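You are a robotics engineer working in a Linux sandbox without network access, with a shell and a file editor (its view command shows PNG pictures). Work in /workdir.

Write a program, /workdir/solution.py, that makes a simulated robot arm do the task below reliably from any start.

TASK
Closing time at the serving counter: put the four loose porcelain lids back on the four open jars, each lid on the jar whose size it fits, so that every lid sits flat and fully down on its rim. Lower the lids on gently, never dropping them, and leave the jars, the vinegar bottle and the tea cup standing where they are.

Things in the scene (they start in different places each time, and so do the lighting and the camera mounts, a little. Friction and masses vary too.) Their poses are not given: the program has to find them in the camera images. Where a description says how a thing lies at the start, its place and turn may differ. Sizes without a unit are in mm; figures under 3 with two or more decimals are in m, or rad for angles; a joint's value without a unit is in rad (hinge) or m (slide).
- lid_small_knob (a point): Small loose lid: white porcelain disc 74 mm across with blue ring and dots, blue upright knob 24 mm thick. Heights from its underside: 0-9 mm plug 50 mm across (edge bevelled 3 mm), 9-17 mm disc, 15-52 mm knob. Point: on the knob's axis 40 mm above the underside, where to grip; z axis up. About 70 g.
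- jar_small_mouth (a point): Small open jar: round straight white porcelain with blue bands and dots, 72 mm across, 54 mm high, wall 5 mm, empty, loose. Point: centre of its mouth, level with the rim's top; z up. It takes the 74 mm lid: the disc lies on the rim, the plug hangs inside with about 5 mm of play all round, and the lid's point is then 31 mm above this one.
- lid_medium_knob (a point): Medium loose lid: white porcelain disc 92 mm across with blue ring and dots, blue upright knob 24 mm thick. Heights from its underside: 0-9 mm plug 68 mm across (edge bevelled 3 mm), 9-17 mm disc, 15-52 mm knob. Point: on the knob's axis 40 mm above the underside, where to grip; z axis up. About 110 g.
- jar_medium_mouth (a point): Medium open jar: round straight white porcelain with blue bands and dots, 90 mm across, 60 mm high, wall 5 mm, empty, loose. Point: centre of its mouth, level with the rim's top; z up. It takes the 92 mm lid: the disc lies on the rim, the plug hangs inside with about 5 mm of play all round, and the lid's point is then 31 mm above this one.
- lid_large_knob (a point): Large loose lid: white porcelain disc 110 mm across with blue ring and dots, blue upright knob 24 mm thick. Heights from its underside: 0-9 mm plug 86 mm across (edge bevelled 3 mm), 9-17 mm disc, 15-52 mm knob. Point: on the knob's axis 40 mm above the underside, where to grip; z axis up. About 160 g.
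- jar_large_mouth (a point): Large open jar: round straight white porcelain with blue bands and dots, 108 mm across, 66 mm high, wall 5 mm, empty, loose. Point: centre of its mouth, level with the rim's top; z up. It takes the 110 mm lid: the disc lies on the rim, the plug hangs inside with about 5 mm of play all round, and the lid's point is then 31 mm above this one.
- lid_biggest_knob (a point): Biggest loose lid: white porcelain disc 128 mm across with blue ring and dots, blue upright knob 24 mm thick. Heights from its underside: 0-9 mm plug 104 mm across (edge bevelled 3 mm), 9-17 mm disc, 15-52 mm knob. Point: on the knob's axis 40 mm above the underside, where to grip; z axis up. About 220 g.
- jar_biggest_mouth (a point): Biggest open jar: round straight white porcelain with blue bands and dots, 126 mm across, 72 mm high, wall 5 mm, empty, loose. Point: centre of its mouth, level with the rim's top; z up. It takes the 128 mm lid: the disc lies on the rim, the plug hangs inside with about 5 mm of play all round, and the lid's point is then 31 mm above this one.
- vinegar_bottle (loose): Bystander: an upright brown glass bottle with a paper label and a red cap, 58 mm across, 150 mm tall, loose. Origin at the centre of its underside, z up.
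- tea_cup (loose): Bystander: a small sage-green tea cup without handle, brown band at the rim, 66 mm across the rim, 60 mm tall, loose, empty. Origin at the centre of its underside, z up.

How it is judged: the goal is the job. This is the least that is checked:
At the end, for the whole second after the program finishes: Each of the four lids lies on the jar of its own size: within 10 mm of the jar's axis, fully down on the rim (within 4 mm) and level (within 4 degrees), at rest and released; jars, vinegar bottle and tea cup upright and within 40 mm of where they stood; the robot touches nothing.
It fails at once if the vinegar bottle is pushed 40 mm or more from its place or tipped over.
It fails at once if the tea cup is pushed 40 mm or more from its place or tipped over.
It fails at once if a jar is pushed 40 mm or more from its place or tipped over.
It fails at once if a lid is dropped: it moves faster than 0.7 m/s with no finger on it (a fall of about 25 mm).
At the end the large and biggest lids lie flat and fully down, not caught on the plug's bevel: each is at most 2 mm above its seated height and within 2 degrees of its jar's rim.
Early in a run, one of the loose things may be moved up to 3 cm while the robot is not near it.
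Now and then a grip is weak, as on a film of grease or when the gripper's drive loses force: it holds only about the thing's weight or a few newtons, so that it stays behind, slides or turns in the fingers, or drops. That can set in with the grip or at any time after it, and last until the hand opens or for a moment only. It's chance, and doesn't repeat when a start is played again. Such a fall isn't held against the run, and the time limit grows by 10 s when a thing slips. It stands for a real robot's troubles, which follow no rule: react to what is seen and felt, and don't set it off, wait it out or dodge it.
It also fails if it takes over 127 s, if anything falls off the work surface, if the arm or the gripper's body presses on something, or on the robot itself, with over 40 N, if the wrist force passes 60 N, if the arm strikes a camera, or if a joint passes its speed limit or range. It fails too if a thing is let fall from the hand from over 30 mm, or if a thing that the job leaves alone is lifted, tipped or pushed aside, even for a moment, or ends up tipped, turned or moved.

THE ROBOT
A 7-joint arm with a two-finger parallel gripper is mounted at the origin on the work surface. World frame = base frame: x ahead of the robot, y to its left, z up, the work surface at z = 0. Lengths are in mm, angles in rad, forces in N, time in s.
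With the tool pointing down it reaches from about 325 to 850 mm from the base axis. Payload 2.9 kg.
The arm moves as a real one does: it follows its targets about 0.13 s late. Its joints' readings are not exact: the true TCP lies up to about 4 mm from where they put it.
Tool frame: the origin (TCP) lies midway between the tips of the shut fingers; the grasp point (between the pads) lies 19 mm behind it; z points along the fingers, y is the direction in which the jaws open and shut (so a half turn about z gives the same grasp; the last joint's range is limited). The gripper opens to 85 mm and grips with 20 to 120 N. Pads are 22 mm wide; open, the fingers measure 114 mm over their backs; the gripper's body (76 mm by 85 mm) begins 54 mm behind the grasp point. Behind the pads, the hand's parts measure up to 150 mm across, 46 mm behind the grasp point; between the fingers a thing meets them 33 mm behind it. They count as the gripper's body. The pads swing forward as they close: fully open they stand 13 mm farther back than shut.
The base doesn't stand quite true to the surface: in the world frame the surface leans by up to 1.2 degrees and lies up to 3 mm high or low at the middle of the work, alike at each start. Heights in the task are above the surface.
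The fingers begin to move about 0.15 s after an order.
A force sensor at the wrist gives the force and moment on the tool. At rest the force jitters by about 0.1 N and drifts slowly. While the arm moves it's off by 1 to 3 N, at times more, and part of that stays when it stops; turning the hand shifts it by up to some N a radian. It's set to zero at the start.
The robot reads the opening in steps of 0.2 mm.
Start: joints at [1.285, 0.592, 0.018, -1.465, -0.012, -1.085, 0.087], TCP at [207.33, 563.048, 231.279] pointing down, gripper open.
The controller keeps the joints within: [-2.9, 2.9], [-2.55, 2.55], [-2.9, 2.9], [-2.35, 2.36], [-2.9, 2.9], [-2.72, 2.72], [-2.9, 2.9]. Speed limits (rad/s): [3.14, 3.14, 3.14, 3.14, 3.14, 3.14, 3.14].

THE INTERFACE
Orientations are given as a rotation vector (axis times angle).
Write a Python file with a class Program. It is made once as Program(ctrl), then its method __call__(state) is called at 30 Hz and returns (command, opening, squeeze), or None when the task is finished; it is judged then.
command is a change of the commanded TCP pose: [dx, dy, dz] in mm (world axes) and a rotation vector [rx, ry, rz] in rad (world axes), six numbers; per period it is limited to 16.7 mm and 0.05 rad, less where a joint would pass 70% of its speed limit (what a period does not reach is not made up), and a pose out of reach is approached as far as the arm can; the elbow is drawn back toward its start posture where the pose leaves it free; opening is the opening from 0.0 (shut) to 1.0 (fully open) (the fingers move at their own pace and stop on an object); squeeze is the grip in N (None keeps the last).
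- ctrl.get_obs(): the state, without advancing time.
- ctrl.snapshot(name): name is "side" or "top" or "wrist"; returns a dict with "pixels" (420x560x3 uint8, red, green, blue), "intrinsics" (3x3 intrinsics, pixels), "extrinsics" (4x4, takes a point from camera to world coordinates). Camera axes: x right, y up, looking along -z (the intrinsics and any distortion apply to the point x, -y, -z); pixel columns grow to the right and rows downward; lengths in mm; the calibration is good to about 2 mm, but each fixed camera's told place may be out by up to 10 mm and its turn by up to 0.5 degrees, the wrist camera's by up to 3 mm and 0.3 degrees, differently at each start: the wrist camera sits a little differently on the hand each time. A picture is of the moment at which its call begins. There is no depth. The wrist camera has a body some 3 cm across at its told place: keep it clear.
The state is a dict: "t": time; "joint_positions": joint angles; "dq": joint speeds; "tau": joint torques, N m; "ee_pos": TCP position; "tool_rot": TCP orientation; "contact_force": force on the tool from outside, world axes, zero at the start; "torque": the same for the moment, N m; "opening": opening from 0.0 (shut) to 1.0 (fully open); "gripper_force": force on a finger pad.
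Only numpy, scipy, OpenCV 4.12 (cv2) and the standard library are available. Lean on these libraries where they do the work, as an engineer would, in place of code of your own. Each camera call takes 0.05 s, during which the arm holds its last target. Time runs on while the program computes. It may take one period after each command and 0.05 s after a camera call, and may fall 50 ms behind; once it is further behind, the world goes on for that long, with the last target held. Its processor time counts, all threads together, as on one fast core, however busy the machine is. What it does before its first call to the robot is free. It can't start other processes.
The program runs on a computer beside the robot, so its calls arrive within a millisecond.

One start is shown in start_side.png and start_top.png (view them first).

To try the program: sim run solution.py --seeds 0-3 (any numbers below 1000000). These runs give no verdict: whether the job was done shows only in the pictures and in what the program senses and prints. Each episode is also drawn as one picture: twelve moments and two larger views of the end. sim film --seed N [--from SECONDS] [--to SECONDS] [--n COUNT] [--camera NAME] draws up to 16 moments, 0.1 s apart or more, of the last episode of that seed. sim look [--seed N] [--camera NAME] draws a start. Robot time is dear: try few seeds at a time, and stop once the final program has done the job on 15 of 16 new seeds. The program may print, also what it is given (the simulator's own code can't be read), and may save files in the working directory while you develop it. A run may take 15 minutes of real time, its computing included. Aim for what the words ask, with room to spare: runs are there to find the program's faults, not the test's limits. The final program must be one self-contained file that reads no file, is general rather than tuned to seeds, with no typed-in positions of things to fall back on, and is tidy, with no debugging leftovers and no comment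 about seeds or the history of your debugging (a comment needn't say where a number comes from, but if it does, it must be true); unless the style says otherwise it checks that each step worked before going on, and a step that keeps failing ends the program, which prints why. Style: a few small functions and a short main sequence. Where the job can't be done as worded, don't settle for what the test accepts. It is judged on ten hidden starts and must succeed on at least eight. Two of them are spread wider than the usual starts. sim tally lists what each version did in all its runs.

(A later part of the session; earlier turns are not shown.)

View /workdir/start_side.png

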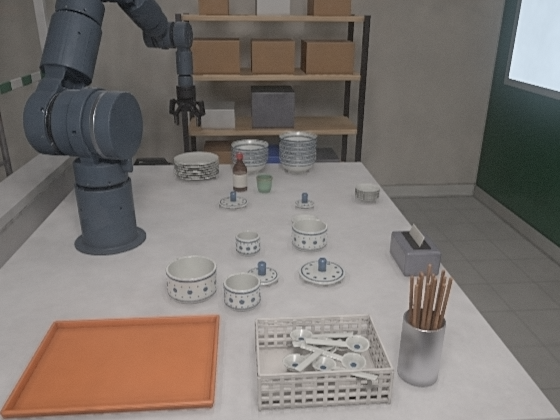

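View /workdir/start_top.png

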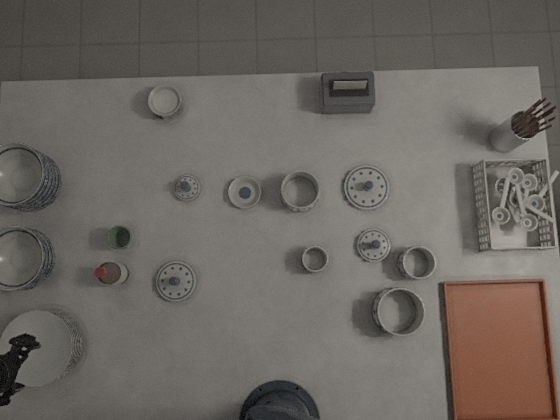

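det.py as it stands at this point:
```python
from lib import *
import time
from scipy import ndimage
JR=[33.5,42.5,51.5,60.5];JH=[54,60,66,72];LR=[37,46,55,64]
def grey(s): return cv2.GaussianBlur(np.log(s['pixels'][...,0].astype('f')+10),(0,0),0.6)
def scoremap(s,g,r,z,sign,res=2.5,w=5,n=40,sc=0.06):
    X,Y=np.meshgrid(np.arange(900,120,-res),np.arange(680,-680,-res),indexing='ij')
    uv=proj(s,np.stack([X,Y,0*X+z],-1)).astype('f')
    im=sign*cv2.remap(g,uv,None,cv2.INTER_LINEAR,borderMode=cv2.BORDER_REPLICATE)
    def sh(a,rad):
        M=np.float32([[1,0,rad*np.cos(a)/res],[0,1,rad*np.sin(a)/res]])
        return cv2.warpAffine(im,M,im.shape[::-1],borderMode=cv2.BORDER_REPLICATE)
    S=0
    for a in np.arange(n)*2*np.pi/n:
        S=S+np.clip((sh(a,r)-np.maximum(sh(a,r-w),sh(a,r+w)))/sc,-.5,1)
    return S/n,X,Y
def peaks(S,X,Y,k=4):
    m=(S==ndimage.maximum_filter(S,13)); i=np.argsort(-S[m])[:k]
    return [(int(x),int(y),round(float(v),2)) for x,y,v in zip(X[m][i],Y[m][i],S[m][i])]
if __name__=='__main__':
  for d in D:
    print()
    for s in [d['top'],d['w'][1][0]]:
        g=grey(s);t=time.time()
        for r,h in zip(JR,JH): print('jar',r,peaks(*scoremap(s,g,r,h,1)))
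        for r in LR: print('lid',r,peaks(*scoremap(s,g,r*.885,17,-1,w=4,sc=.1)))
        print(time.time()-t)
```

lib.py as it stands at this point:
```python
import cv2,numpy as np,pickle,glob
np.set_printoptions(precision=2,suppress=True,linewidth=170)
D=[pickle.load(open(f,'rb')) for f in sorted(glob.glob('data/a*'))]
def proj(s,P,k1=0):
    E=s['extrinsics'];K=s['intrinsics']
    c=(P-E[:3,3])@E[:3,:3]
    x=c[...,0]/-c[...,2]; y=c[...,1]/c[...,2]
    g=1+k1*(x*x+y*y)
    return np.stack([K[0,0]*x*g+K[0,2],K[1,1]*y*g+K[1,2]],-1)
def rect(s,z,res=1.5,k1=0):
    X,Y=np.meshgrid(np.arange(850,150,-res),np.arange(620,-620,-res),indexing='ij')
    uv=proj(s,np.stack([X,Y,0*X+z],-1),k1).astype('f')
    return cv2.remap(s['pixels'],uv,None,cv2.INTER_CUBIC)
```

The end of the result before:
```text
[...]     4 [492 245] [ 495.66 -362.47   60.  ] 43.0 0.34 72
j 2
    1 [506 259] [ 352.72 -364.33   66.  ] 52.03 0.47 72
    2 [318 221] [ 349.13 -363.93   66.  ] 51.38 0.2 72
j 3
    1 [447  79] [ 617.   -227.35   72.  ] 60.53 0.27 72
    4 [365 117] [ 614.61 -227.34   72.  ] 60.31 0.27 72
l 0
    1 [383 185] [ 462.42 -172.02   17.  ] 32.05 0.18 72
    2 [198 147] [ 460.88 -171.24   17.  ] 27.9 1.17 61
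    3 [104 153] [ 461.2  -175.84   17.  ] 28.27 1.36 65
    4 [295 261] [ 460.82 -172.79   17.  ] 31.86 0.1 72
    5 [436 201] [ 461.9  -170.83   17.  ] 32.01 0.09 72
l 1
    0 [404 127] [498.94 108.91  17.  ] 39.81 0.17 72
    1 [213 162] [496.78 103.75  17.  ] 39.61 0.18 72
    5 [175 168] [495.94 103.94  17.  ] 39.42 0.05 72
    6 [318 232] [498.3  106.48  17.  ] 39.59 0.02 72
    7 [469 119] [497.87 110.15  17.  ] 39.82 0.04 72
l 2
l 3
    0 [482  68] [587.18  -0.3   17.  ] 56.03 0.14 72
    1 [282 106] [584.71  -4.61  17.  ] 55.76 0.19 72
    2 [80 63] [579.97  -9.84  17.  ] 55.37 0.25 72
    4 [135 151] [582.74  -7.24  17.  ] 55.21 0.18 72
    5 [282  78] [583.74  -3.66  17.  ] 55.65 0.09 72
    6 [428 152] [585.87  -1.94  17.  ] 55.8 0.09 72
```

```bash
cd /workdir; cat > det2.py <<'E'
from det import *
def feats(s):
    L=np.log(cv2.GaussianBlur(s['pixels'].astype('f'),(0,0),0.7)+12)
    valid=cv2.erode((s['pixels'].max(2)>45).astype('u1'),np.ones((3,3)))>0
    return L.mean(2),L[...,2]-L[...,0],L[...,2]-2*L[...,0]
for d in D:
    print()
    for s in [d['w'][1][0],d['w'][2][0]]:
        g,b,c=feats(s)
        for r in LR: print('lidb',r,peaks(*scoremap(s,b,r*.87,17,-1*-1,w=4,sc=.05,res=2),3),'  ',peaks(*scoremap(s,c,r*.87,17,1,w=4,sc=.15,res=2),3))
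s=D[1]['w'][1][0]
out=[]
for s in (D[1]['w'][1][0],D[0]['w'][1][0],D[2]['w'][1][0]):
    g,b,c=feats(s); L=np.log(cv2.GaussianBlur(s['pixels'].astype('f'),(0,0),1.5)+12)
    out.append(np.hstack([np.clip(b*400+60,0,255),np.clip((L[...,0]-L[...,1])*300+60,0,255),np.clip((L[...,1]-L[...,2])*300+128,0,255)]))
cv2.imwrite('m.png',np.vstack(out))
E
python3 det2.py
```

View /workdir/m.png

```text

lidb 37 [(472, 268, 0.07), (484, 388, 0.06), (610, -372, 0.05)]    [(236, 276, 0.22), (656, -116, 0.22), (662, -194, 0.19)]
lidb 46 [(454, 144, 0.18), (546, -444, 0.06), (478, 274, 0.05)]    [(454, 144, 0.57), (570, 174, 0.24), (446, 244, 0.16)]
lidb 55 [(558, -378, 0.45), (486, 274, 0.05), (544, -452, 0.04)]    [(558, -378, 0.92), (630, 304, 0.21), (456, 144, 0.2)]
lidb 64 [(298, -342, 0.29), (542, -460, 0.03), (494, 276, 0.03)]    [(298, -342, 0.79), (556, -372, 0.17), (308, 250, 0.12)]
lidb 37 [(504, -634, 0.07), (152, -578, 0.07), (650, -672, 0.06)]    [(640, -102, 0.29), (654, -208, 0.14), (450, 132, 0.12)]
lidb 46 [(450, 140, 0.1), (502, -622, 0.05), (658, -640, 0.04)]    [(450, 140, 0.43), (554, -370, 0.15), (556, -388, 0.14)]
lidb 55 [(552, -380, 0.5), (576, -670, 0.06), (580, -632, 0.05)]    [(552, -380, 0.98), (450, 136, 0.25), (302, -340, 0.12)]
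lidb 64 [(294, -344, 0.33), (584, -616, 0.04), (672, -634, 0.03)]    [(294, -344, 0.83), (258, 14, 0.06), (136, -78, 0.06)]

lidb 37 [(570, 106, 0.1), (610, -394, 0.09), (440, 282, 0.09)]    [(580, 260, 0.33), (410, 270, 0.12), (180, -254, 0.11)]
lidb 46 [(566, -154, 0.45), (582, 142, 0.1), (612, -402, 0.08)]    [(566, -154, 0.91), (590, -350, 0.15), (566, 114, 0.12)]
lidb 55 [(594, -340, 0.62), (574, 138, 0.1), (386, -370, 0.07)]    [(592, -340, 0.91), (566, -154, 0.37), (644, -78, 0.16)]
lidb 64 [(570, 130, 0.74), (462, 292, 0.06), (654, 140, 0.05)]    [(570, 130, 0.99), (592, -334, 0.18), (382, -378, 0.17)]
lidb 37 [(504, -636, 0.07), (652, -650, 0.07), (506, -662, 0.06)]    [(390, -344, 0.19), (568, -150, 0.14), (594, 138, 0.1)]
lidb 46 [(562, -156, 0.49), (562, 126, 0.11), (596, -338, 0.08)]    [(562, -156, 0.92), (400, -344, 0.18), (596, -348, 0.17)]
lidb 55 [(588, -342, 0.81), (568, 120, 0.18), (574, -674, 0.07)]    [(588, -342, 1.0), (570, 120, 0.24), (562, -158, 0.18)]
lidb 64 [(564, 128, 0.38), (672, -638, 0.04), (582, -618, 0.04)]    [(564, 128, 0.39), (406, 156, 0.24), (562, 112, 0.16)]

lidb 37 [(516, -452, 0.11), (516, -22, 0.07), (622, -64, 0.06)]    [(462, -172, 0.47), (570, 230, 0.36), (162, -242, 0.14)]
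lidb 46 [(496, 104, 0.26), (580, 12, 0.09), (602, -4, 0.09)]    [(496, 104, 0.77), (500, -352, 0.22), (572, 256, 0.18)]
lidb 55 [(492, -390, 0.12), (592, -10, 0.11), (660, -8, 0.05)]    [(496, 102, 0.21), (576, -6, 0.17), (494, -390, 0.15)]
lidb 64 [(584, -4, 0.86), (334, -394, 0.11), (514, -50, 0.06)]    [(584, -4, 1.0), (334, -394, 0.18), (494, -398, 0.16)]
lidb 37 [(460, 104, 0.09), (524, 102, 0.08), (458, -174, 0.08)]    [(458, -174, 0.31), (170, 148, 0.12), (250, -148, 0.1)]
lidb 46 [(492, 98, 0.18), (452, 108, 0.08), (596, -8, 0.08)]    [(492, 98, 0.52), (458, -174, 0.13), (514, -464, 0.12)]
lidb 55 [(506, -468, 0.68), (588, -6, 0.13), (572, -12, 0.11)]    [(506, -468, 0.96), (492, 94, 0.2), (572, -14, 0.17)]
lidb 64 [(580, -10, 0.68), (436, 102, 0.08), (582, -622, 0.05)]    [(580, -10, 0.89), (610, -232, 0.15), (784, -536, 0.1)]
[ WARN:0@7.437] global loadsave.cpp:1063 imwrite_ Unsupported depth image for selected encoder is fallbacked to CV_8U.
```

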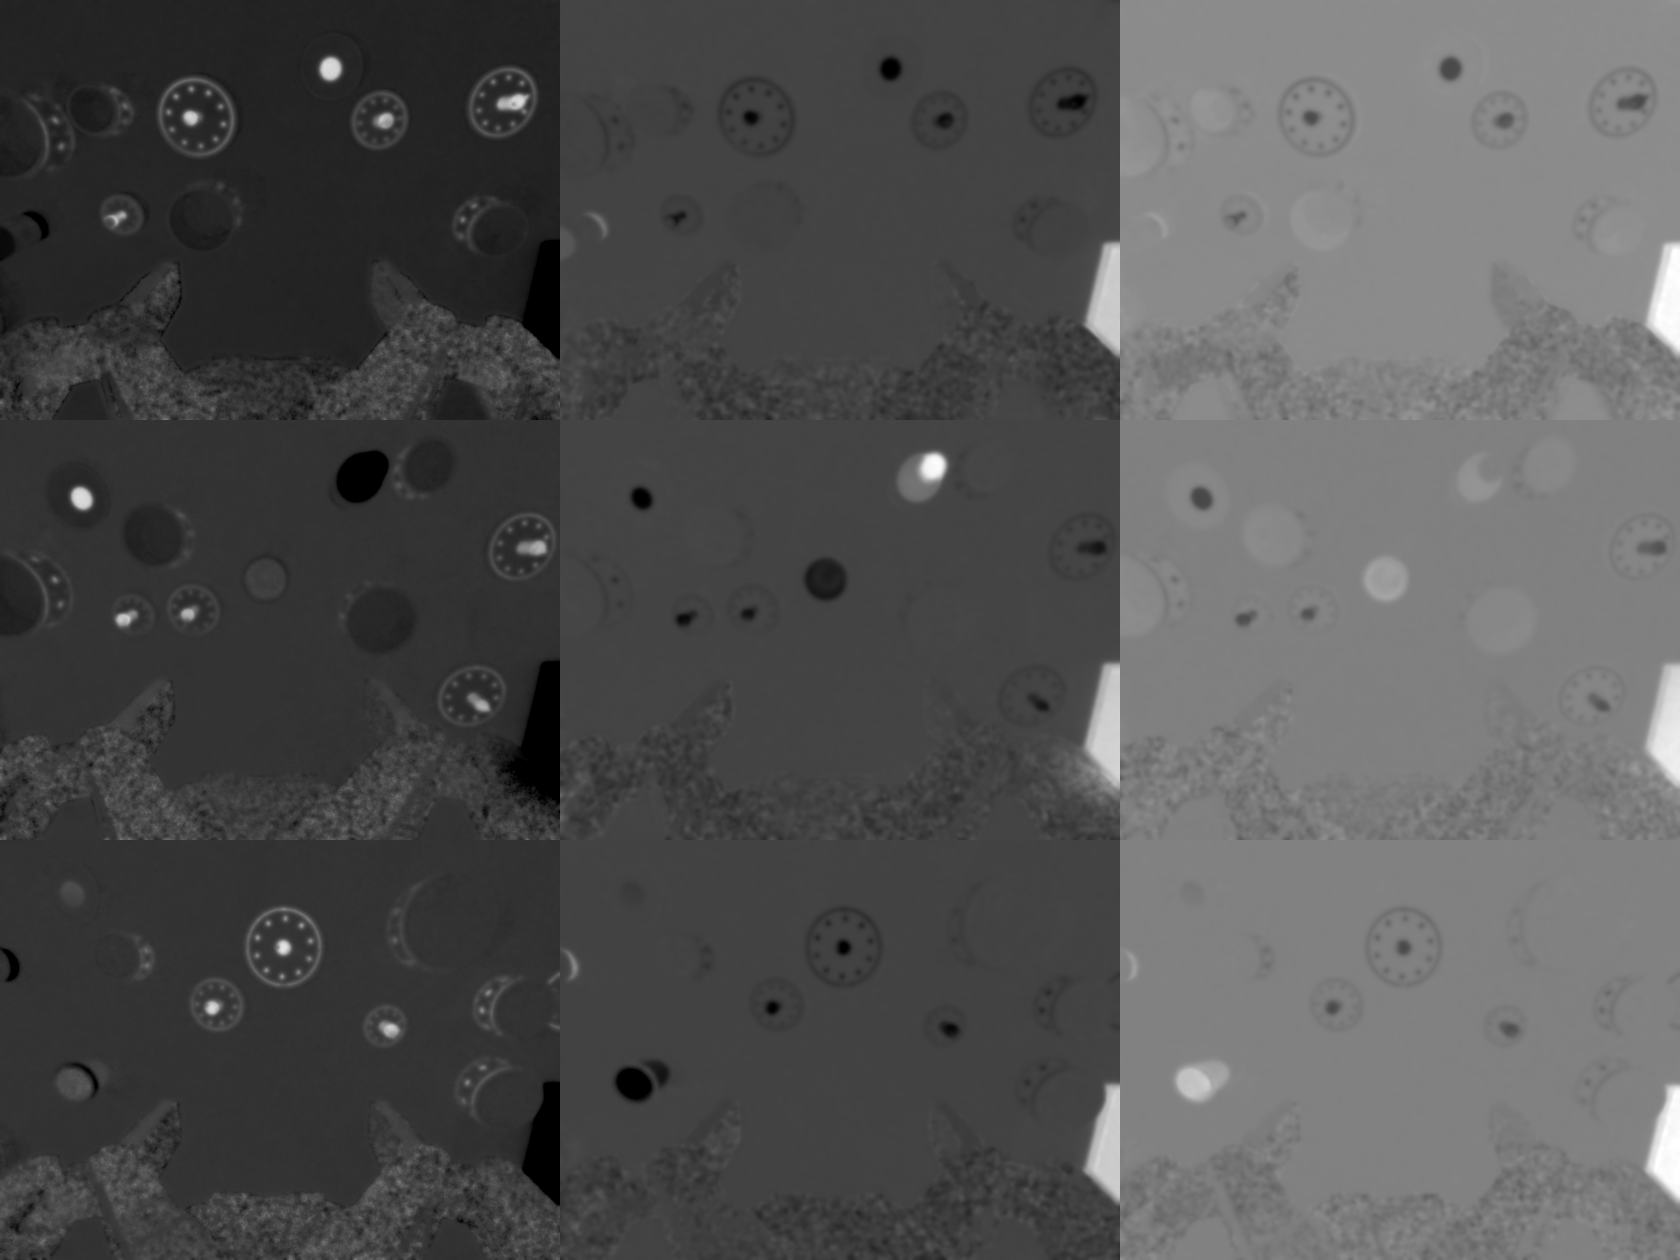

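```bash
cd /workdir; for s in $(seq 6 25); do sim look --seed $s --camera top >/dev/null; done; python3 -c "
import cv2,numpy as np
im=[cv2.imread(f'pics/look_{i}.png')[60:400,20:540] for i in range(9,29)]
cv2.imwrite('m.png',np.vstack([np.hstack(im[i:i+4]) for i in range(0,20,4)]))
"
```

View /workdir/m.png

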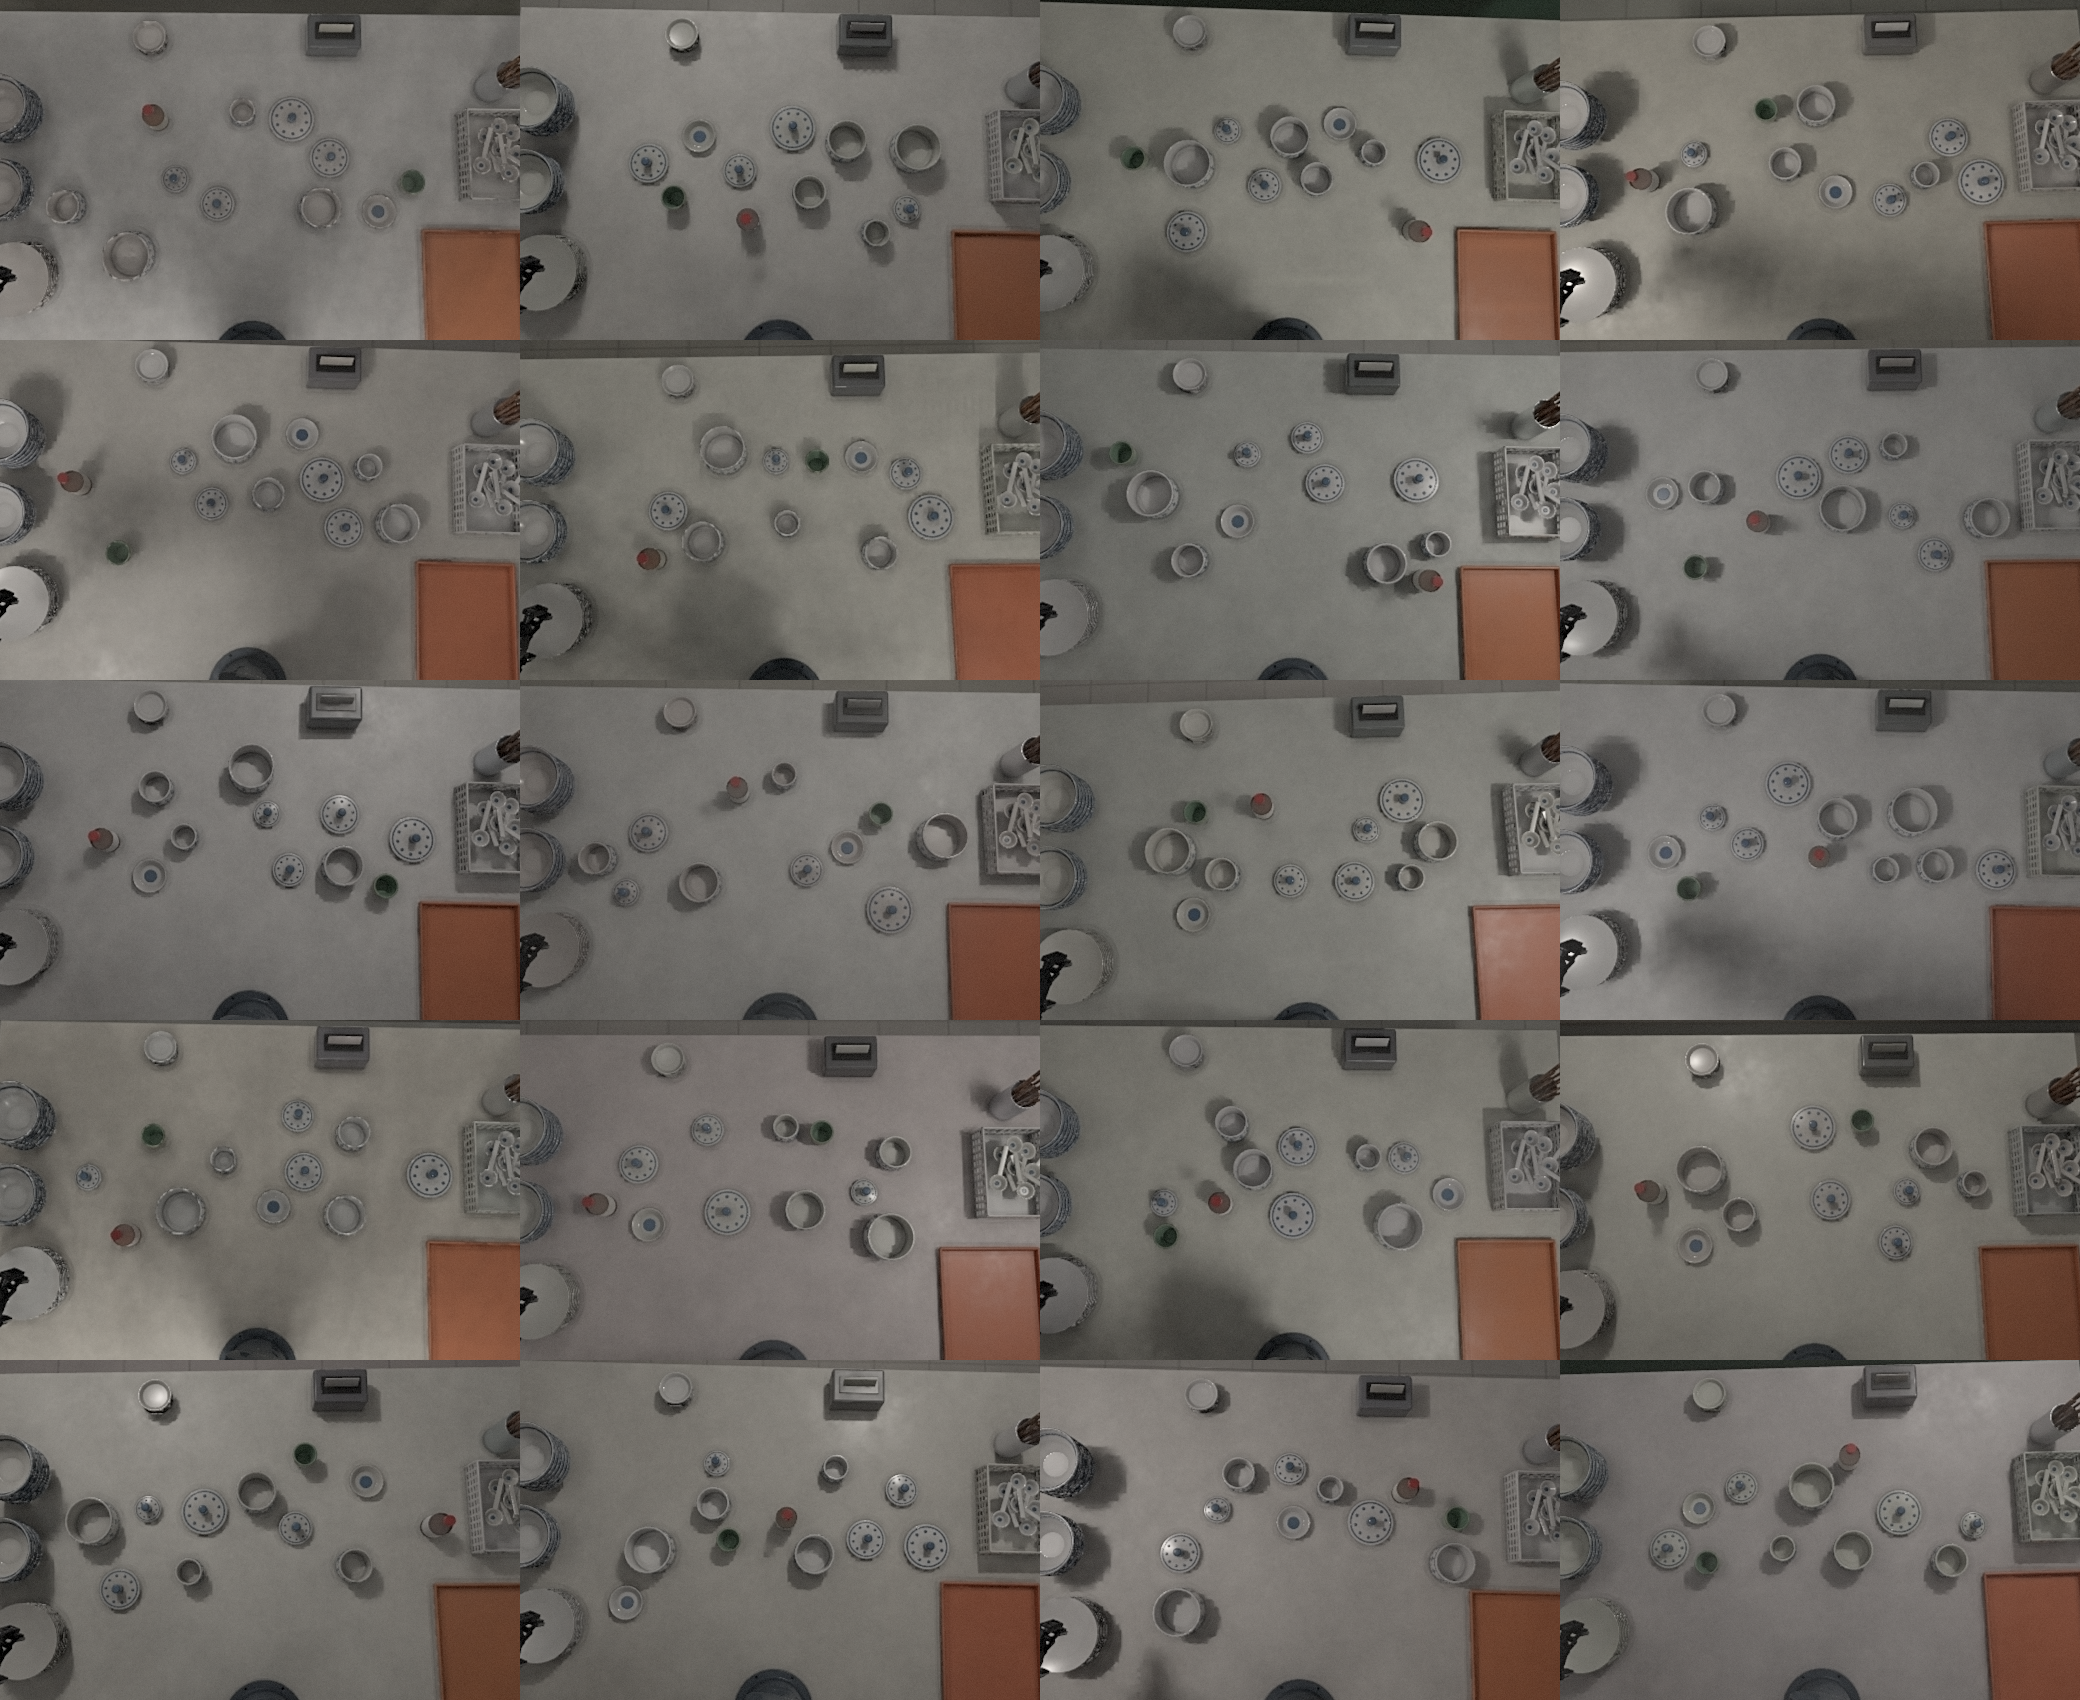

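```bash
cd /workdir; cat > solution.py <<'E'
"""Put four porcelain lids on their jars.

The wrist camera finds each jar by its bright rim and each lid by its blue ring. A held lid is
measured with the same camera, and at the same turn of the hand, as its jar was, so the error of
the camera's mount cancels. A pose is [x, y, z, tilt about x, tilt about y, yaw], in mm and rad.
"""
from dataclasses import dataclass, field

import cv2
import numpy as np
from scipy.optimize import least_squares
from scipy.spatial.transform import Rotation

# name, jar radius, jar height, lid radius. Biggest first: no open jar is wider than the held lid.
SIZES = [("biggest", 63, 72, 64), ("large", 54, 66, 55), ("medium", 45, 60, 46), ("small", 36, 54, 37)]
RING_SHARE = 0.87       # radius of a lid's blue ring over that of its disc
RING_HEIGHT = 17        # the ring above the lid's underside
KNOB_HEIGHT = 35        # the knob's top above the ring
SEAT_HEIGHT = 8         # the ring above the rim when the lid is fully down
GRIP_HEIGHT = 8         # the TCP above the ring when gripping
BOTTLE_RADIUS, BOTTLE_HEIGHT = 29, 150
CLUTTER_HEIGHT = 120    # assumed for things that are seen but not recognised
HOVER = 185             # TCP height for close looks and for travel with an empty hand
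REACH = (340, 820)
OPEN, READY, SHUT = 1.0, 0.56, 0.0
SQUEEZE = 40
RATE = 30
ATTEMPTS = 5
UP = np.array([0.0, 0.0, 1.0])
# The hand's outline: tool x, tool y, height above the TCP (fingers, knuckles, body, camera).
HAND = np.array([(0, 40, 0), (0, -40, 0), (0, 60, 30), (0, -60, 30), (18, 72, 60), (18, -72, 60),
                 (-18, 72, 60), (-18, -72, 60), (40, 0, 70), (-40, 0, 70), (85, 0, 115)])


class StepFailed(Exception):
    """A step did not work; the message says why."""


@dataclass
class Ring:
    """A jar's rim or a lid's blue ring, and what is known of its place."""
    name: str
    is_lid: bool
    radius: float
    outer: float        # radius of the whole thing
    height: float       # above the surface, when the thing stands on it
    centre: np.ndarray = None
    normal: np.ndarray = field(default_factory=UP.copy)
    yaw: float = None   # the hand's yaw at the last close look


# ---------------------------------------------------------------- seeing

class View:
    """A picture as feature images (NaN on the black fingers), with its camera geometry."""

    def __init__(self, shot):
        self.lens, camera = shot["intrinsics"], shot["extrinsics"]
        self.eye, self.axes = camera[:3, 3], camera[:3, :3] * [1, -1, -1]
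        log = np.log(cv2.GaussianBlur(shot["pixels"].astype(np.float32), (0, 0), 0.6) + 12)
        self.picture = log.mean(axis=2)
        log[cv2.dilate(np.uint8(self.picture < np.log(45)), np.ones((5, 5))) > 0] = np.nan
        red, green, blue = cv2.split(log)
        self.white, self.blue, self.red, self.ink = log.mean(axis=2), blue - red, red - green, blue - 2 * red

    def sample(self, image, points):
        """The image's values at a 2-D array of world points."""
        pixels = (points - self.eye) @ (self.lens @ self.axes.T).T
        pixels = np.float32(pixels[..., :2] / pixels[..., 2:])
        return cv2.remap(image, pixels, None, cv2.INTER_LINEAR, borderValue=np.nan)


def level_grid(centre, half_x, half_y, step):
    """World points of a level grid around centre."""
    x, y = np.meshgrid(np.arange(-half_x, half_x, step), np.arange(-half_y, half_y, step), indexing="ij")
    return np.dstack([x, y, 0 * x]) + centre


def circle_contrast(view, image, grid, radius, others, full):
    """Per grid point, -1..1: how far the image is higher on a circle than on the other radii."""
    step = grid[1, 0, 0] - grid[0, 0, 0]
    pad = int(max(radius, *others) / step) + 1
    plan = np.pad(view.sample(image, grid) / full, pad, constant_values=np.nan)
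    rows, columns = grid.shape[:2]

    def shifted(r, angle):
        i, j = (pad + round(r * f(angle) / step) for f in (np.cos, np.sin))
        return plan[i:i + rows, j:j + columns]

    angles = np.linspace(0, 2 * np.pi, 28, endpoint=False)
    total = np.zeros((rows, columns), np.float32)
    for angle in angles:
        contrast = shifted(radius, angle) - np.max([shifted(r, angle) for r in others], axis=0)
        total += cv2.patchNaNs(np.clip(contrast, -0.5, 1), 0)
    return total / len(angles)


def ring_scores(view, ring, grid):
    """Per grid point: how much it looks like the centre of this ring."""
    r = ring.radius
    knob = circle_contrast(view, view.blue, grid, 6, [r + 12], 0.15)
    if ring.is_lid:
        return (circle_contrast(view, view.ink, grid, r, [r - 4, r + 4], 0.1) + knob
                + circle_contrast(view, view.blue, grid, r, [r + 7], 0.05)) / 3
    return circle_contrast(view, view.white, grid, r, [r - 5, r + 5], 0.06) - np.maximum(knob, 0)


def fit_ring(view, ring, centre, normal, may_tilt):
    """Refine a ring's pose from its known radius: (centre, normal, share of the ring seen)."""
    image = view.ink if ring.is_lid else view.white
    angles = np.linspace(0, 2 * np.pi, 90, endpoint=False)
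    spokes = np.c_[np.cos(angles), np.sin(angles), 0 * angles]
    pose = np.r_[centre, normal[:2] / normal[2]]

    def normal_of(pose):
        return np.r_[pose[3:], 1] / np.linalg.norm(np.r_[pose[3:], 1])

    def misses(pose, rays):
        n = normal_of(pose)
        hits = view.eye + rays * ((pose[:3] - view.eye) @ n / (rays @ n))[:, None]
        errors = np.linalg.norm(hits - pose[:3], axis=1) - ring.radius
        return np.r_[errors, (pose[3:] - normal[:2] / normal[2]) * (0.5 if may_tilt else 1e3)]

    for span in (5, 3, 2):
        out = Rotation.from_rotvec(tilt_to(normal_of(pose))).apply(spokes)
        radii = ring.radius + np.arange(-span, span, 0.1)
        inner, middle, outer = (view.sample(image, pose[:3] + out[:, None] * (radii + d)[:, None])
                                for d in (-3.5, 0, 3.5))
        ridge = np.nan_to_num(middle - np.maximum(inner, outer))
        seen = ridge.max(axis=1) > (0.06 if ring.is_lid else 0.015)
        if seen.sum() < 18:
            return centre, normal, 0.0
        rays = (pose[:3] + out * radii[ridge.argmax(axis=1), None] - view.eye)[seen]
        fit = least_squares(misses, pose, args=(rays,), loss="soft_l1", f_scale=0.2, x_scale=[1, 1, 3, .1, .1])
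        pose = fit.x
    return pose[:3], normal_of(pose), np.sum(abs(fit.fun[:-2]) < 0.7) / len(angles)


def find_ring(view, ring, near, spread, heights):
    """Best fit of the ring within spread of a point, trying each height: as fit_ring."""
    found = []
    for z in heights:
        grid = level_grid(np.r_[near[:2], z], spread + ring.outer, spread + ring.outer, 1.5)
        scores = ring_scores(view, ring, grid)
        found.append((scores.max(), grid.reshape(-1, 3)[scores.argmax()]))
    found.sort(key=lambda f: -f[0])
    fits = [fit_ring(view, ring, centre, UP, ring.is_lid) for _, centre in found[:3]]
    return max(fits, key=lambda f: f[2])


def counter_peak(views, height, score, taken=()):
    """The best point within reach, as agreed by two views and clear of the taken rings."""
    grid = level_grid([500, 0, height], 400, 760, 2.5)
    maps = np.array([score(view, grid) for view in views])
    agreed = np.sort([cv2.dilate(m, np.ones((5, 5))) for m in maps], axis=0)[-2:].mean(axis=0)
    agreed += 0.01 * maps.max(axis=0)
    agreed[np.hypot(grid[..., 0], grid[..., 1]) > REACH[1]] = -1
    for other in taken:
        agreed[np.linalg.norm(grid[..., :2] - other.centre[:2], axis=2) < other.outer + 10] = -1
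    return grid.reshape(-1, 3)[agreed.argmax()], agreed.max()


def find_clutter(view, known):
    """Points (x, y) at which the top view shows the edges of something not among the known."""
    detail = cv2.GaussianBlur(view.picture, (0, 0), 0.8) - cv2.GaussianBlur(view.picture, (0, 0), 2)
    grid = level_grid([500, 0, 40], 400, 760, 16)
    points = grid[view.sample(cv2.blur(abs(detail), (5, 5)), grid) > 0.025][:, :2]
    for ring in known:
        points = points[np.linalg.norm(points - ring.centre[:2], axis=1) > ring.outer + 30]
    return points


# ---------------------------------------------------------------- planning

def tilt_to(normal):
    """Rotation vector that turns the vertical to this direction."""
    return Rotation.align_vectors([normal], [UP])[0].as_rotvec()


def hand_rotation(pose):
    return Rotation.from_rotvec([*pose[3:5], 0]) * Rotation.from_euler("xz", [np.pi, pose[5]])


def bearing(point):
    return np.arctan2(point[1], point[0])


def gaps(points, obstacles):
    """Level distance from each point to each obstacle (rows of x, y, radius, top)."""
    return np.linalg.norm(points[..., None, :2] - obstacles[:, :2], axis=-1) - obstacles[:, 2]


def clear_yaw(tcp, obstacles):
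    """The yaw that keeps the hand clearest of the obstacles with its TCP at this point."""
    def cost(turn):
        outline = tcp + Rotation.from_euler("z", bearing(tcp) + turn).apply(HAND)
        crowding = np.maximum(45 - gaps(outline, obstacles), 0) * (obstacles[:, 3] > outline[:, 2:] - 10)
        return np.sum(crowding.max(axis=1) ** 2) + 60 * turn ** 2
    return bearing(tcp) + min(np.linspace(-2.2, 2.2, 23), key=cost)


def carry_route(start, end, radius, obstacles):
    """A short curve that keeps a lid over the bare counter, and the highest top along it."""
    t = np.linspace(0, 1, 30)[:, None]
    along = end[:2] - start[:2]
    across = np.array([-along[1], along[0]]) / max(np.linalg.norm(along), 1)
    bends = np.arange(-480, 481, 80)
    curves = np.array([start[:2] + t * along + 3 * t * (1 - t) * ((1 - t) * a + t * b) * across
                       for a in bends for b in bends])
    gap = gaps(curves, obstacles) - radius
    crowding = (np.maximum(20 - gap, 0) * obstacles[:, 3]).max(axis=2) / 600
    reach = np.linalg.norm(curves, axis=2)
    crowding += np.maximum(REACH[0] - reach, 0) + np.maximum(reach - REACH[1], 0)
    best = np.argmin(np.sum(np.linalg.norm(np.diff(curves, axis=1), axis=2) * (1 + crowding[:, 1:]), axis=1))
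    return curves[best], obstacles[(gap[best] < 20).any(axis=0), 3].max(initial=0)


def is_seated(centre, normal, jar, max_tilt):
    """Whether a lid with this ring pose is down on the jar's rim with its plug inside."""
    offset = centre - jar.centre
    return np.hypot(*offset[:2]) < 5 and abs(offset[2] - SEAT_HEIGHT) < 4.5 and np.arccos(normal[2]) < max_tilt


# ---------------------------------------------------------------- moving

class Arm:
    """Motions, as generators that yield one command per period."""

    def __init__(self, ctrl):
        self.ctrl, self.opening = ctrl, OPEN
        state = ctrl.get_obs()
        rotation = Rotation.from_rotvec(state["tool_rot"])
        lean, (x, y, _) = tilt_to(-rotation.apply(UP)), rotation.apply([1, 0, 0])
        self.pose = np.r_[state["ee_pos"], lean[:2], np.arctan2(y, x)]

    def read(self, key):
        return np.asarray(self.ctrl.get_obs()[key])

    def gap(self):
        return 85 * self.read("opening")

    def step(self, pose, trim=0):
        turn = (hand_rotation(pose) * hand_rotation(self.pose).inv()).as_rotvec()
        command, self.pose = np.r_[pose[:3] - self.pose[:3] + trim, turn], pose
        return command, self.opening, SQUEEZE

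    def wait(self, seconds):
        for _ in range(round(seconds * RATE)):
            yield self.step(self.pose)

    def follow(self, poses, speed, stop=lambda: False):
        """Move smoothly through the poses, at most at this speed. True if stop() cut it short."""
        poses = np.vstack([self.pose, poses])
        run = np.r_[0, np.cumsum(np.linalg.norm(np.diff(poses, axis=0) * [1, 1, 1, 300, 300, 300], axis=1))]
        seconds = max(np.pi / 2 * run[-1] / speed, np.sqrt(run[-1] / 250))
        for phase in np.linspace(0, np.pi, int(seconds * RATE) + 3)[1:]:
            if stop():
                return True
            at = run[-1] * (1 - np.cos(phase)) / 2
            yield self.step(np.array([np.interp(at, run, column) for column in poses.T]))
        return False

    def rise(self, z, speed=300, stop=lambda: False):
        return (yield from self.follow(np.r_[self.pose[:2], z, self.pose[3:]], speed, stop))

    def swing(self, point, yaw):
        """Travel to a point on an arc around the base, pointing straight down."""
        ends = [np.r_[np.hypot(*p[:2]), bearing(p), p[2:]] for p in (self.pose, np.r_[point, 0, 0, yaw])]
        r, angle, *rest = np.linspace(*ends, 20).T
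        yield from self.follow(np.column_stack([r * np.cos(angle), r * np.sin(angle), *rest]), 480)
        yield from self.wait(0.3)

    def settle(self, tolerance):
        """Trim the command until the TCP reads as wanted."""
        yield from self.wait(0.2)
        for _ in range(RATE):
            error = self.pose[:3] - self.read("ee_pos")
            if np.linalg.norm(error) < tolerance:
                return
            yield self.step(self.pose, 0.08 * error)

    def touch_down(self, depth):
        """Creep down until the hand meets something, but no farther than depth."""
        forces = []
        for _ in range(4):
            forces.append(self.read("contact_force")[2])
            yield self.step(self.pose)
        for _ in range(int(depth / 0.6)):
            if self.read("contact_force")[2] - np.mean(forces) > 3.5:
                yield self.step(self.pose + [0, 0, 1.5, 0, 0, 0])
                break
            yield self.step(self.pose - [0, 0, 0.6, 0, 0, 0])
        yield from self.wait(0.15)

    def fingers(self, opening):
        """Order an opening and wait until the fingers have stopped."""
        self.opening = opening
        yield from self.wait(0.3)
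        for _ in range(RATE):
            before = self.gap()
            yield from self.wait(0.1)
            if abs(self.gap() - before) < 0.5:
                return


# ---------------------------------------------------------------- the job

class Program:
    def __init__(self, ctrl):
        self.ctrl, self.arm = ctrl, Arm(ctrl)
        self.jars = [Ring(f"{name} jar", False, r - 2.5, r, h) for name, r, h, _ in SIZES]
        self.lids = [Ring(f"{name} lid", True, r * RING_SHARE, r, RING_HEIGHT) for name, _, _, r in SIZES]
        self.bottle = self.clutter = self.free_spot = None
        self.steps = self.main()

    def __call__(self, state):
        return next(self.steps, None)

    def main(self):
        try:
            yield from self.find_everything()
            for lid, jar in zip(self.lids, self.jars):
                yield from self.close_jar(lid, jar)
            print("All four lids are on their jars.")
        except StepFailed as reason:
            print(f"Stopped: {reason}.")

    def close_jar(self, lid, jar):
        for _ in range(ATTEMPTS):
            try:
                yield from self.inspect(jar, lid)
                yield from self.inspect(lid, jar)
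                yield from self.pick(lid)
                yield from self.place(lid, jar)
                yield from self.withdraw()
                self.check(lid, jar)
                return
            except StepFailed as reason:
                print(f"{lid.name}: {reason}")
                yield from self.recover(lid, jar)
        raise StepFailed(f"the {lid.name} is not on its jar after {ATTEMPTS} attempts")

    def view(self):
        return View(self.ctrl.snapshot("wrist"))

    def obstacles(self, *ignored):
        """Rows of x, y, radius and top. The bottle's radius allows for its having been moved."""
        rows = [(*self.bottle[:2], BOTTLE_RADIUS + 25, BOTTLE_HEIGHT)]
        rows += [(x, y, 8, CLUTTER_HEIGHT) for x, y in self.clutter]
        for ring in self.jars + self.lids:
            if not any(ring is other for other in ignored):
                rows.append((*ring.centre[:2], ring.outer, ring.centre[2] + KNOB_HEIGHT * ring.is_lid))
        return np.array(rows)

    def survey(self, radius, height):
        """Overlapping views along the arc that the arm can reach."""
        views = []
        for angle in np.linspace(0.85, -0.85, 5) * np.copysign(1, self.arm.pose[1]):
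            yield from self.arm.swing([radius * np.cos(angle), radius * np.sin(angle), height], angle)
            views.append(self.view())
        return views

    def identify(self, views, wanted):
        """Place each wanted ring from survey views; the names of those not found."""
        taken = [r for r in self.jars + self.lids if not any(r is w for w in wanted)]
        missing = []
        for ring in wanted:
            centre, score = counter_peak(views, ring.height, lambda v, g: ring_scores(v, ring, g), taken)
            if score < 0.35:
                missing.append(ring.name)
            else:
                ring.centre, ring.normal = centre, UP
                taken.append(ring)
        return missing

    def find_everything(self):
        top, views = View(self.ctrl.snapshot("top")), []
        for radius, height in ((570, 400), (480, 330), (680, 330)):
            views += yield from self.survey(radius, height)
            missing = self.identify(views, self.lids + self.jars)
            self.bottle, score = counter_peak(views, BOTTLE_HEIGHT - 5,
                                              lambda v, g: circle_contrast(v, v.red, g, 6, [26], 0.25))
            missing += ["vinegar bottle"] * int(score < 0.45)
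            if not missing:
                self.clutter = find_clutter(top, self.lids + self.jars)
                return
        raise StepFailed("cannot find the " + ", ".join(missing))

    def measure(self, ring, spread):
        """Update the ring's pose from a wrist picture; False if it is not seen well."""
        heights = range(10, 100, 12) if ring.is_lid else ring.height + np.array([-10, 0, 10])
        centre, normal, share = find_ring(self.view(), ring, ring.centre, spread, heights)
        if share < 0.55 or not min(heights) - 10 < centre[2] < max(heights) + 10:
            return False
        ring.centre, ring.normal, ring.yaw = centre, normal, self.arm.pose[5]
        return True

    def inspect(self, ring, partner):
        """Measure a jar or a lid from straight above, the hand turned as it will work there."""
        if not ring.is_lid and ring.yaw is not None and np.hypot(*(ring.centre - partner.centre)[:2]) < ring.outer:
            return      # the lid hides the rim, so the last measurement stands
        for _ in range(3):
            tcp = ring.centre + UP * (GRIP_HEIGHT + SEAT_HEIGHT * (not ring.is_lid))
            yield from self.arm.swing([*tcp[:2], HOVER], clear_yaw(tcp, self.obstacles(ring)))
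            if self.measure(ring, 90 if ring.is_lid else 50):
                if np.hypot(*(ring.centre - tcp)[:2]) < 20:
                    return
            elif self.identify((yield from self.survey(540, 400)), [ring]):
                break
        raise StepFailed(f"cannot find the {ring.name}")

    def measure_held(self, lid):
        """Update the held lid's pose; its centre and normal in the tool frame."""
        self.require_grip(lid)
        tcp, rotation = self.arm.read("ee_pos"), Rotation.from_rotvec(self.arm.read("tool_rot"))
        view = self.view()
        fits = [fit_ring(view, lid, tcp + rotation.apply([0, 0, GRIP_HEIGHT + slid]), rotation.apply(-UP), True)
                for slid in (0, 10, 20)]
        centre, normal, share = max(fits, key=lambda f: f[2])
        if share < 0.25:
            raise StepFailed("it is not seen where it should be in the hand")
        lid.centre, lid.normal = centre, normal
        return rotation.inv().apply([centre - tcp, normal])

    def has_lid(self):
        return 17 < self.arm.gap() < 32

    def require_grip(self, lid):
        if not self.has_lid():
            lid.centre = np.r_[self.arm.read("ee_pos")[:2], RING_HEIGHT]
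            raise StepFailed("it is not between the fingers")

    def pick(self, lid):
        arm = self.arm
        normal = lid.normal if np.arccos(lid.normal[2]) > 0.07 else UP
        if normal is UP and lid.centre[2] < RING_HEIGHT + 15:
            self.free_spot = lid.centre
        turn = np.r_[tilt_to(normal)[:2], lid.yaw]
        grip = lid.centre + GRIP_HEIGHT * normal
        arm.opening = READY
        yield from arm.follow(np.r_[grip + 45 * normal, turn], 280)
        yield from arm.settle(2)
        rest = arm.read("contact_force")
        if (yield from arm.follow(np.r_[grip, turn], 90,
                                  lambda: np.linalg.norm(arm.read("contact_force") - rest) > 8)):
            raise StepFailed("the fingers met something on the way down")
        yield from arm.settle(1.5)
        yield from arm.fingers(SHUT)
        self.require_grip(lid)

    def carry(self, lid, target, yaw, *ignored):
        """Lift the lid and bring its ring over the target, just above what lies on the way."""
        arm = self.arm
        curve, top = carry_route(arm.pose, target, max(lid.outer, 55), self.obstacles(lid, *ignored))
        z = max(top + RING_HEIGHT, target[2] + 9, lid.centre[2]) + GRIP_HEIGHT + 25
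        yield from arm.rise(z, 180, lambda: not self.has_lid())
        self.require_grip(lid)
        turns = np.linspace(arm.pose[3:], [0, 0, yaw], len(curve))
        yield from arm.follow(np.c_[curve, np.full(len(curve), z), turns], 350, lambda: not self.has_lid())
        self.require_grip(lid)

    def set_down(self, lid, target, yaw):
        """Line the held lid's ring up over the target, then lower it until it rests."""
        arm = self.arm
        yield from arm.wait(0.15)
        offset, normal = self.measure_held(lid)
        normal = hand_rotation(np.r_[np.zeros(5), yaw]).apply(normal)
        pose = np.r_[target, -tilt_to(normal)[:2] * (np.arccos(normal[2]) > 0.07), yaw]
        pose[:3] += 16 * UP - hand_rotation(pose).apply(offset)
        yield from arm.follow([np.r_[pose[:2], arm.pose[2], pose[3:]], pose], 150)
        yield from arm.settle(0.8)
        yield from arm.touch_down(26)

    def place(self, lid, jar):
        seat = jar.centre + SEAT_HEIGHT * UP
        yield from self.carry(lid, seat, jar.yaw, jar)
        yield from self.set_down(lid, seat, jar.yaw)
        self.measure_held(lid)
        if not is_seated(lid.centre, lid.normal, jar, 0.12):
            raise StepFailed("it did not go down into the jar")

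    def withdraw(self):
        yield from self.arm.fingers(READY)
        yield from self.arm.rise(HOVER)
        self.arm.opening = OPEN
        yield from self.arm.wait(0.45)

    def check(self, lid, jar):
        if not (self.measure(lid, 30) and is_seated(lid.centre, lid.normal, jar, 0.06)):
            raise StepFailed("it does not lie flat on the rim")

    def recover(self, lid, jar):
        """Get back to an empty, raised hand; a lid still held goes back on the counter."""
        if self.arm.opening == SHUT and self.has_lid():
            try:
                yaw = clear_yaw(self.free_spot + GRIP_HEIGHT * UP, self.obstacles(lid))
                yield from self.carry(lid, self.free_spot, yaw)
                yield from self.set_down(lid, self.free_spot, yaw)
                lid.centre = self.free_spot
            except StepFailed as reason:
                print(f"{lid.name}, while putting it back: {reason}")
        yield from self.withdraw()
E
cat > hooks.py <<'E'

# ---- development logging
import pickle, os, time
np.set_printoptions(precision=2,suppress=True,linewidth=170)
_Base=Program
_cp=counter_peak
def counter_peak(*a,**k):
    r=_cp(*a,**k); print('   peak',r[0],round(float(r[1]),2)); return r
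_fr=find_ring
def find_ring(v,ring,*a):
    r=_fr(v,ring,*a); print(f'  {NOW():.1f} see',ring.name,r[0],'tilt',r[1][:2]*57.3,round(r[2],2)); return r
class Ctl:
    def __init__(s,c): s.c=c; s.shots=[]
    def get_obs(s): return s.c.get_obs()
    def snapshot(s,n):
        st=s.c.get_obs(); r=s.c.snapshot(n); s.shots.append((n,r,st)); return r
class Program(_Base):
    def __init__(s,c):
        global NOW
        NOW=lambda:c.get_obs()['t']
        super().__init__(Ctl(c)); s.log=[]
    def measure_held(s,lid):
        r=super().measure_held(lid); print(f'  {NOW():.1f} held',r[0],r[1][:2]*57.3,'world',lid.centre,'gap',round(float(s.arm.gap()),1),'F',s.arm.read('contact_force')); return r
    def check(s,lid,jar):
        try: super().check(lid,jar)
        finally: print('  CHECK',lid.centre-jar.centre)
    def __call__(s,st):
        s.log.append((st,s.arm.pose.copy(),s.arm.opening))
        r=super().__call__(st)
        if r is None:
            k=int(abs(s.ctrl.shots[0][1]['extrinsics'][0,3])*1000)
            print('saved',k)
            pickle.dump(dict(shots=s.ctrl.shots,log=s.log),open(f'data/r{k}.pkl','wb'))
        return r
E
cat > offl.py <<'E'
from lib import *
import solution as S, time
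for d in D:
    views=[S.View(w[0]) for w in d['w'][:3]]
    jars=[S.Ring(f"{n} jar",False,r-2.5,r,h) for n,r,h,_ in S.SIZES]; lids=[S.Ring(f"{n} lid",True,r*.87,r,17) for n,_,_,r in S.SIZES]
    taken=[];t=time.process_time()
    for r in lids+jars:
        r.centre,sc=S.counter_peak(views,r.height,lambda v,g:S.ring_scores(v,r,g),taken); taken.append(r)
        print(r.name,r.centre,round(sc,2),'next',S.counter_peak(views,r.height,lambda v,g:S.ring_scores(v,r,g),taken))
    print((time.process_time()-t)/2,S.counter_peak(views,145,lambda v,g:S.circle_contrast(v,v.red,g,6,[26],.25)))
    for r in taken:
        for w,_ in d['w'][3:]:
            uv=proj(w,r.centre)
            if 100<uv[0]<460 and 60<uv[1]<260:
                t=time.process_time()
                f=S.find_ring(S.View(w),r,r.centre,90,range(10,100,12) if r.is_lid else r.height+np.array([-10,0,10])); print('  ',r.name,f[0],f[1][:2]*57.3,round(f[2],2),round(time.process_time()-t,2))
    c=S.find_clutter(S.View(d['top']),taken); im=d['top']['pixels'].copy()
    for u in proj(d['top'],np.c_[c,np.full(len(c),40)]): cv2.circle(im,tuple(u.astype(int)),1,(255,255,0),-1)
    d['im']=im; print(len(c))
cv2.imwrite('m.png',np.hstack([d['im'] for d in D])[...,::-1])
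E
python3 offl.py
```

View /workdir/m.png

```text
biggest lid [ 297.5 -342.5   17. ] 0.9 next (array([ 557.5, -387.5,   17. ]), np.float32(0.4230578))
large lid [ 552.5 -380.    17. ] 0.96 next (array([457.5, 150. ,  17. ]), np.float32(0.42784172))
medium lid [457.5 150.   17. ] 0.79 next (array([447.5, 257.5,  17. ]), np.float32(0.3589651))
small lid [452.5 265.   17. ] 0.39 next (array([625. , 307.5,  17. ]), np.float32(0.33384705))
biggest jar [487.5 415.   72. ] 0.35 next (array([ 455. , -152.5,   72. ]), np.float32(0.122697726))
large jar [ 447.5 -152.5   66. ] 0.45 next (array([ 675., -210.,   66.]), np.float32(0.105816364))
medium jar [572.5 187.5  60. ] 0.6 next (array([ 667.5, -205. ,   60. ]), np.float32(0.10059818))
small jar [ 662.5 -202.5   54. ] 0.63 next (array([450. ,  92.5,  54. ]), np.float32(0.13986926))
1.8326821835 (array([ 632.5, -102.5,  145. ]), np.float32(0.7309536))
   large lid [ 551.17 -378.56   18.53] [0.19 0.92] 1.0 0.21
   medium lid [453.63 145.14  15.05] [-0.57  0.36] 0.94 0.21
   medium lid [456.9  148.95  14.41] [0.2 0.4] 1.0 0.2
   small lid [448.04 250.28  11.2 ] [0.05 2.26] 1.0 0.18
   biggest jar [486.4  414.36  67.77] [0. 0.] 0.78 0.11
   large jar [ 448.64 -150.64   67.65] [0. 0.] 0.69 0.11
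   medium jar [571.19 183.4   56.45] [ 0. -0.] 0.98 0.1
   small jar [ 662.   -203.34   50.94] [-0.  0.] 0.98 0.1
636
biggest lid [572.5 135.   17. ] 1.0 next (array([ 587.5, -345. ,   17. ]), np.float32(0.50980794))
large lid [ 587.5 -342.5   17. ] 1.01 next (array([ 567.5, -152.5,   17. ]), np.float32(0.5070492))
medium lid [ 562.5 -155.    17. ] 0.92 next (array([407.5, 280. ,  17. ]), np.float32(0.4074242))
small lid [410. 270.  17.] 0.73 next (array([635., -65.,  17.]), np.float32(0.32596728))
biggest jar [545.  402.5  72. ] 0.48 next (array([422.5, 120. ,  72. ]), np.float32(0.119385295))
large jar [415.  122.5  66. ] 0.78 next (array([ 387.5, -337.5,   66. ]), np.float32(0.10939226))
medium jar [ 397.5 -342.5   60. ] 0.85 next (array([ 630., -175.,   60.]), np.float32(0.09168266))
small jar [580. 270.  54.] 0.99 next (array([ 615., -540.,   54.]), np.float32(0.10257121))
1.780270334 (array([387.5, 435. , 145. ]), np.float32(0.51))
   biggest lid [569.   130.66  16.35] [-0.31  0.07] 1.0 0.22
   biggest lid [571.43 131.79  16.21] [0.14 0.33] 1.0 0.21
   medium lid [ 564.14 -155.98   16.94] [-0.05  1.95] 1.0 0.19
   medium lid [ 566.14 -153.89   17.1 ] [0.08 0.13] 1.0 0.19
   small lid [412.02 273.45   9.65] [1.69 1.1 ] 0.99 0.18
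   medium jar [ 393.4  -343.75   62.47] [0. 0.] 0.9 0.11
   small jar [580.07 273.04  47.33] [-0.  0.] 0.98 0.11
610
biggest lid [585.  -5.  17.] 1.01 next (array([487.5, 117.5,  17. ]), np.float32(0.35604665))
large lid [ 505.  -467.5   17. ] 0.55 next (array([500. , 107.5,  17. ]), np.float32(0.5318164))
medium lid [497.5 105.   17. ] 0.86 next (array([ 457.5, -175. ,   17. ]), np.float32(0.42461258))
small lid [ 462.5 -172.5   17. ] 0.76 next (array([ 325., -435.,   17.]), np.float32(0.18895304))
biggest jar [ 617.5 -227.5   72. ] 0.63 next (array([670. , -17.5,  72. ]), np.float32(0.11445128))
large jar [ 350.  -362.5   66. ] 0.64 next (array([ 522.5, -537.5,   66. ]), np.float32(0.13522723))
medium jar [ 497.5 -362.5   60. ] 0.9 next (array([477.5,  22.5,  60. ]), np.float32(0.103686824))
small jar [570. 240.  54.] 0.79 next (array([ 552.5, -590. ,   54. ]), np.float32(0.121061936))
1.7781658940000007 (array([560., 450., 145.]), np.float32(0.51))
   biggest lid [582.72  -6.31  15.66] [0.07 0.93] 0.94 0.21
   biggest lid [583.83  -3.36  16.71] [0.16 1.3 ] 1.0 0.2
   biggest lid [585.8   -1.77  17.13] [-0.    0.47] 1.0 0.2
   large lid [ 504.35 -466.11   19.14] [0.28 1.12] 1.0 0.19
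   medium lid [495.29 105.57  12.54] [0.71 0.44] 0.99 0.19
   medium lid [497.19 106.08  14.02] [-0.14  0.07] 0.99 0.18
   small lid [ 456.97 -172.5    12.66] [1.01 1.45] 0.84 0.18
   small lid [ 461.35 -171.83   15.04] [0.46 0.04] 0.87 0.18
   biggest jar [ 614.69 -227.09   70.88] [-0. -0.] 0.93 0.11
   medium jar [ 493.55 -360.33   58.81] [ 0. -0.] 0.93 0.1
   small jar [570.93 243.24  47.69] [ 0. -0.] 0.94 0.09
717
```

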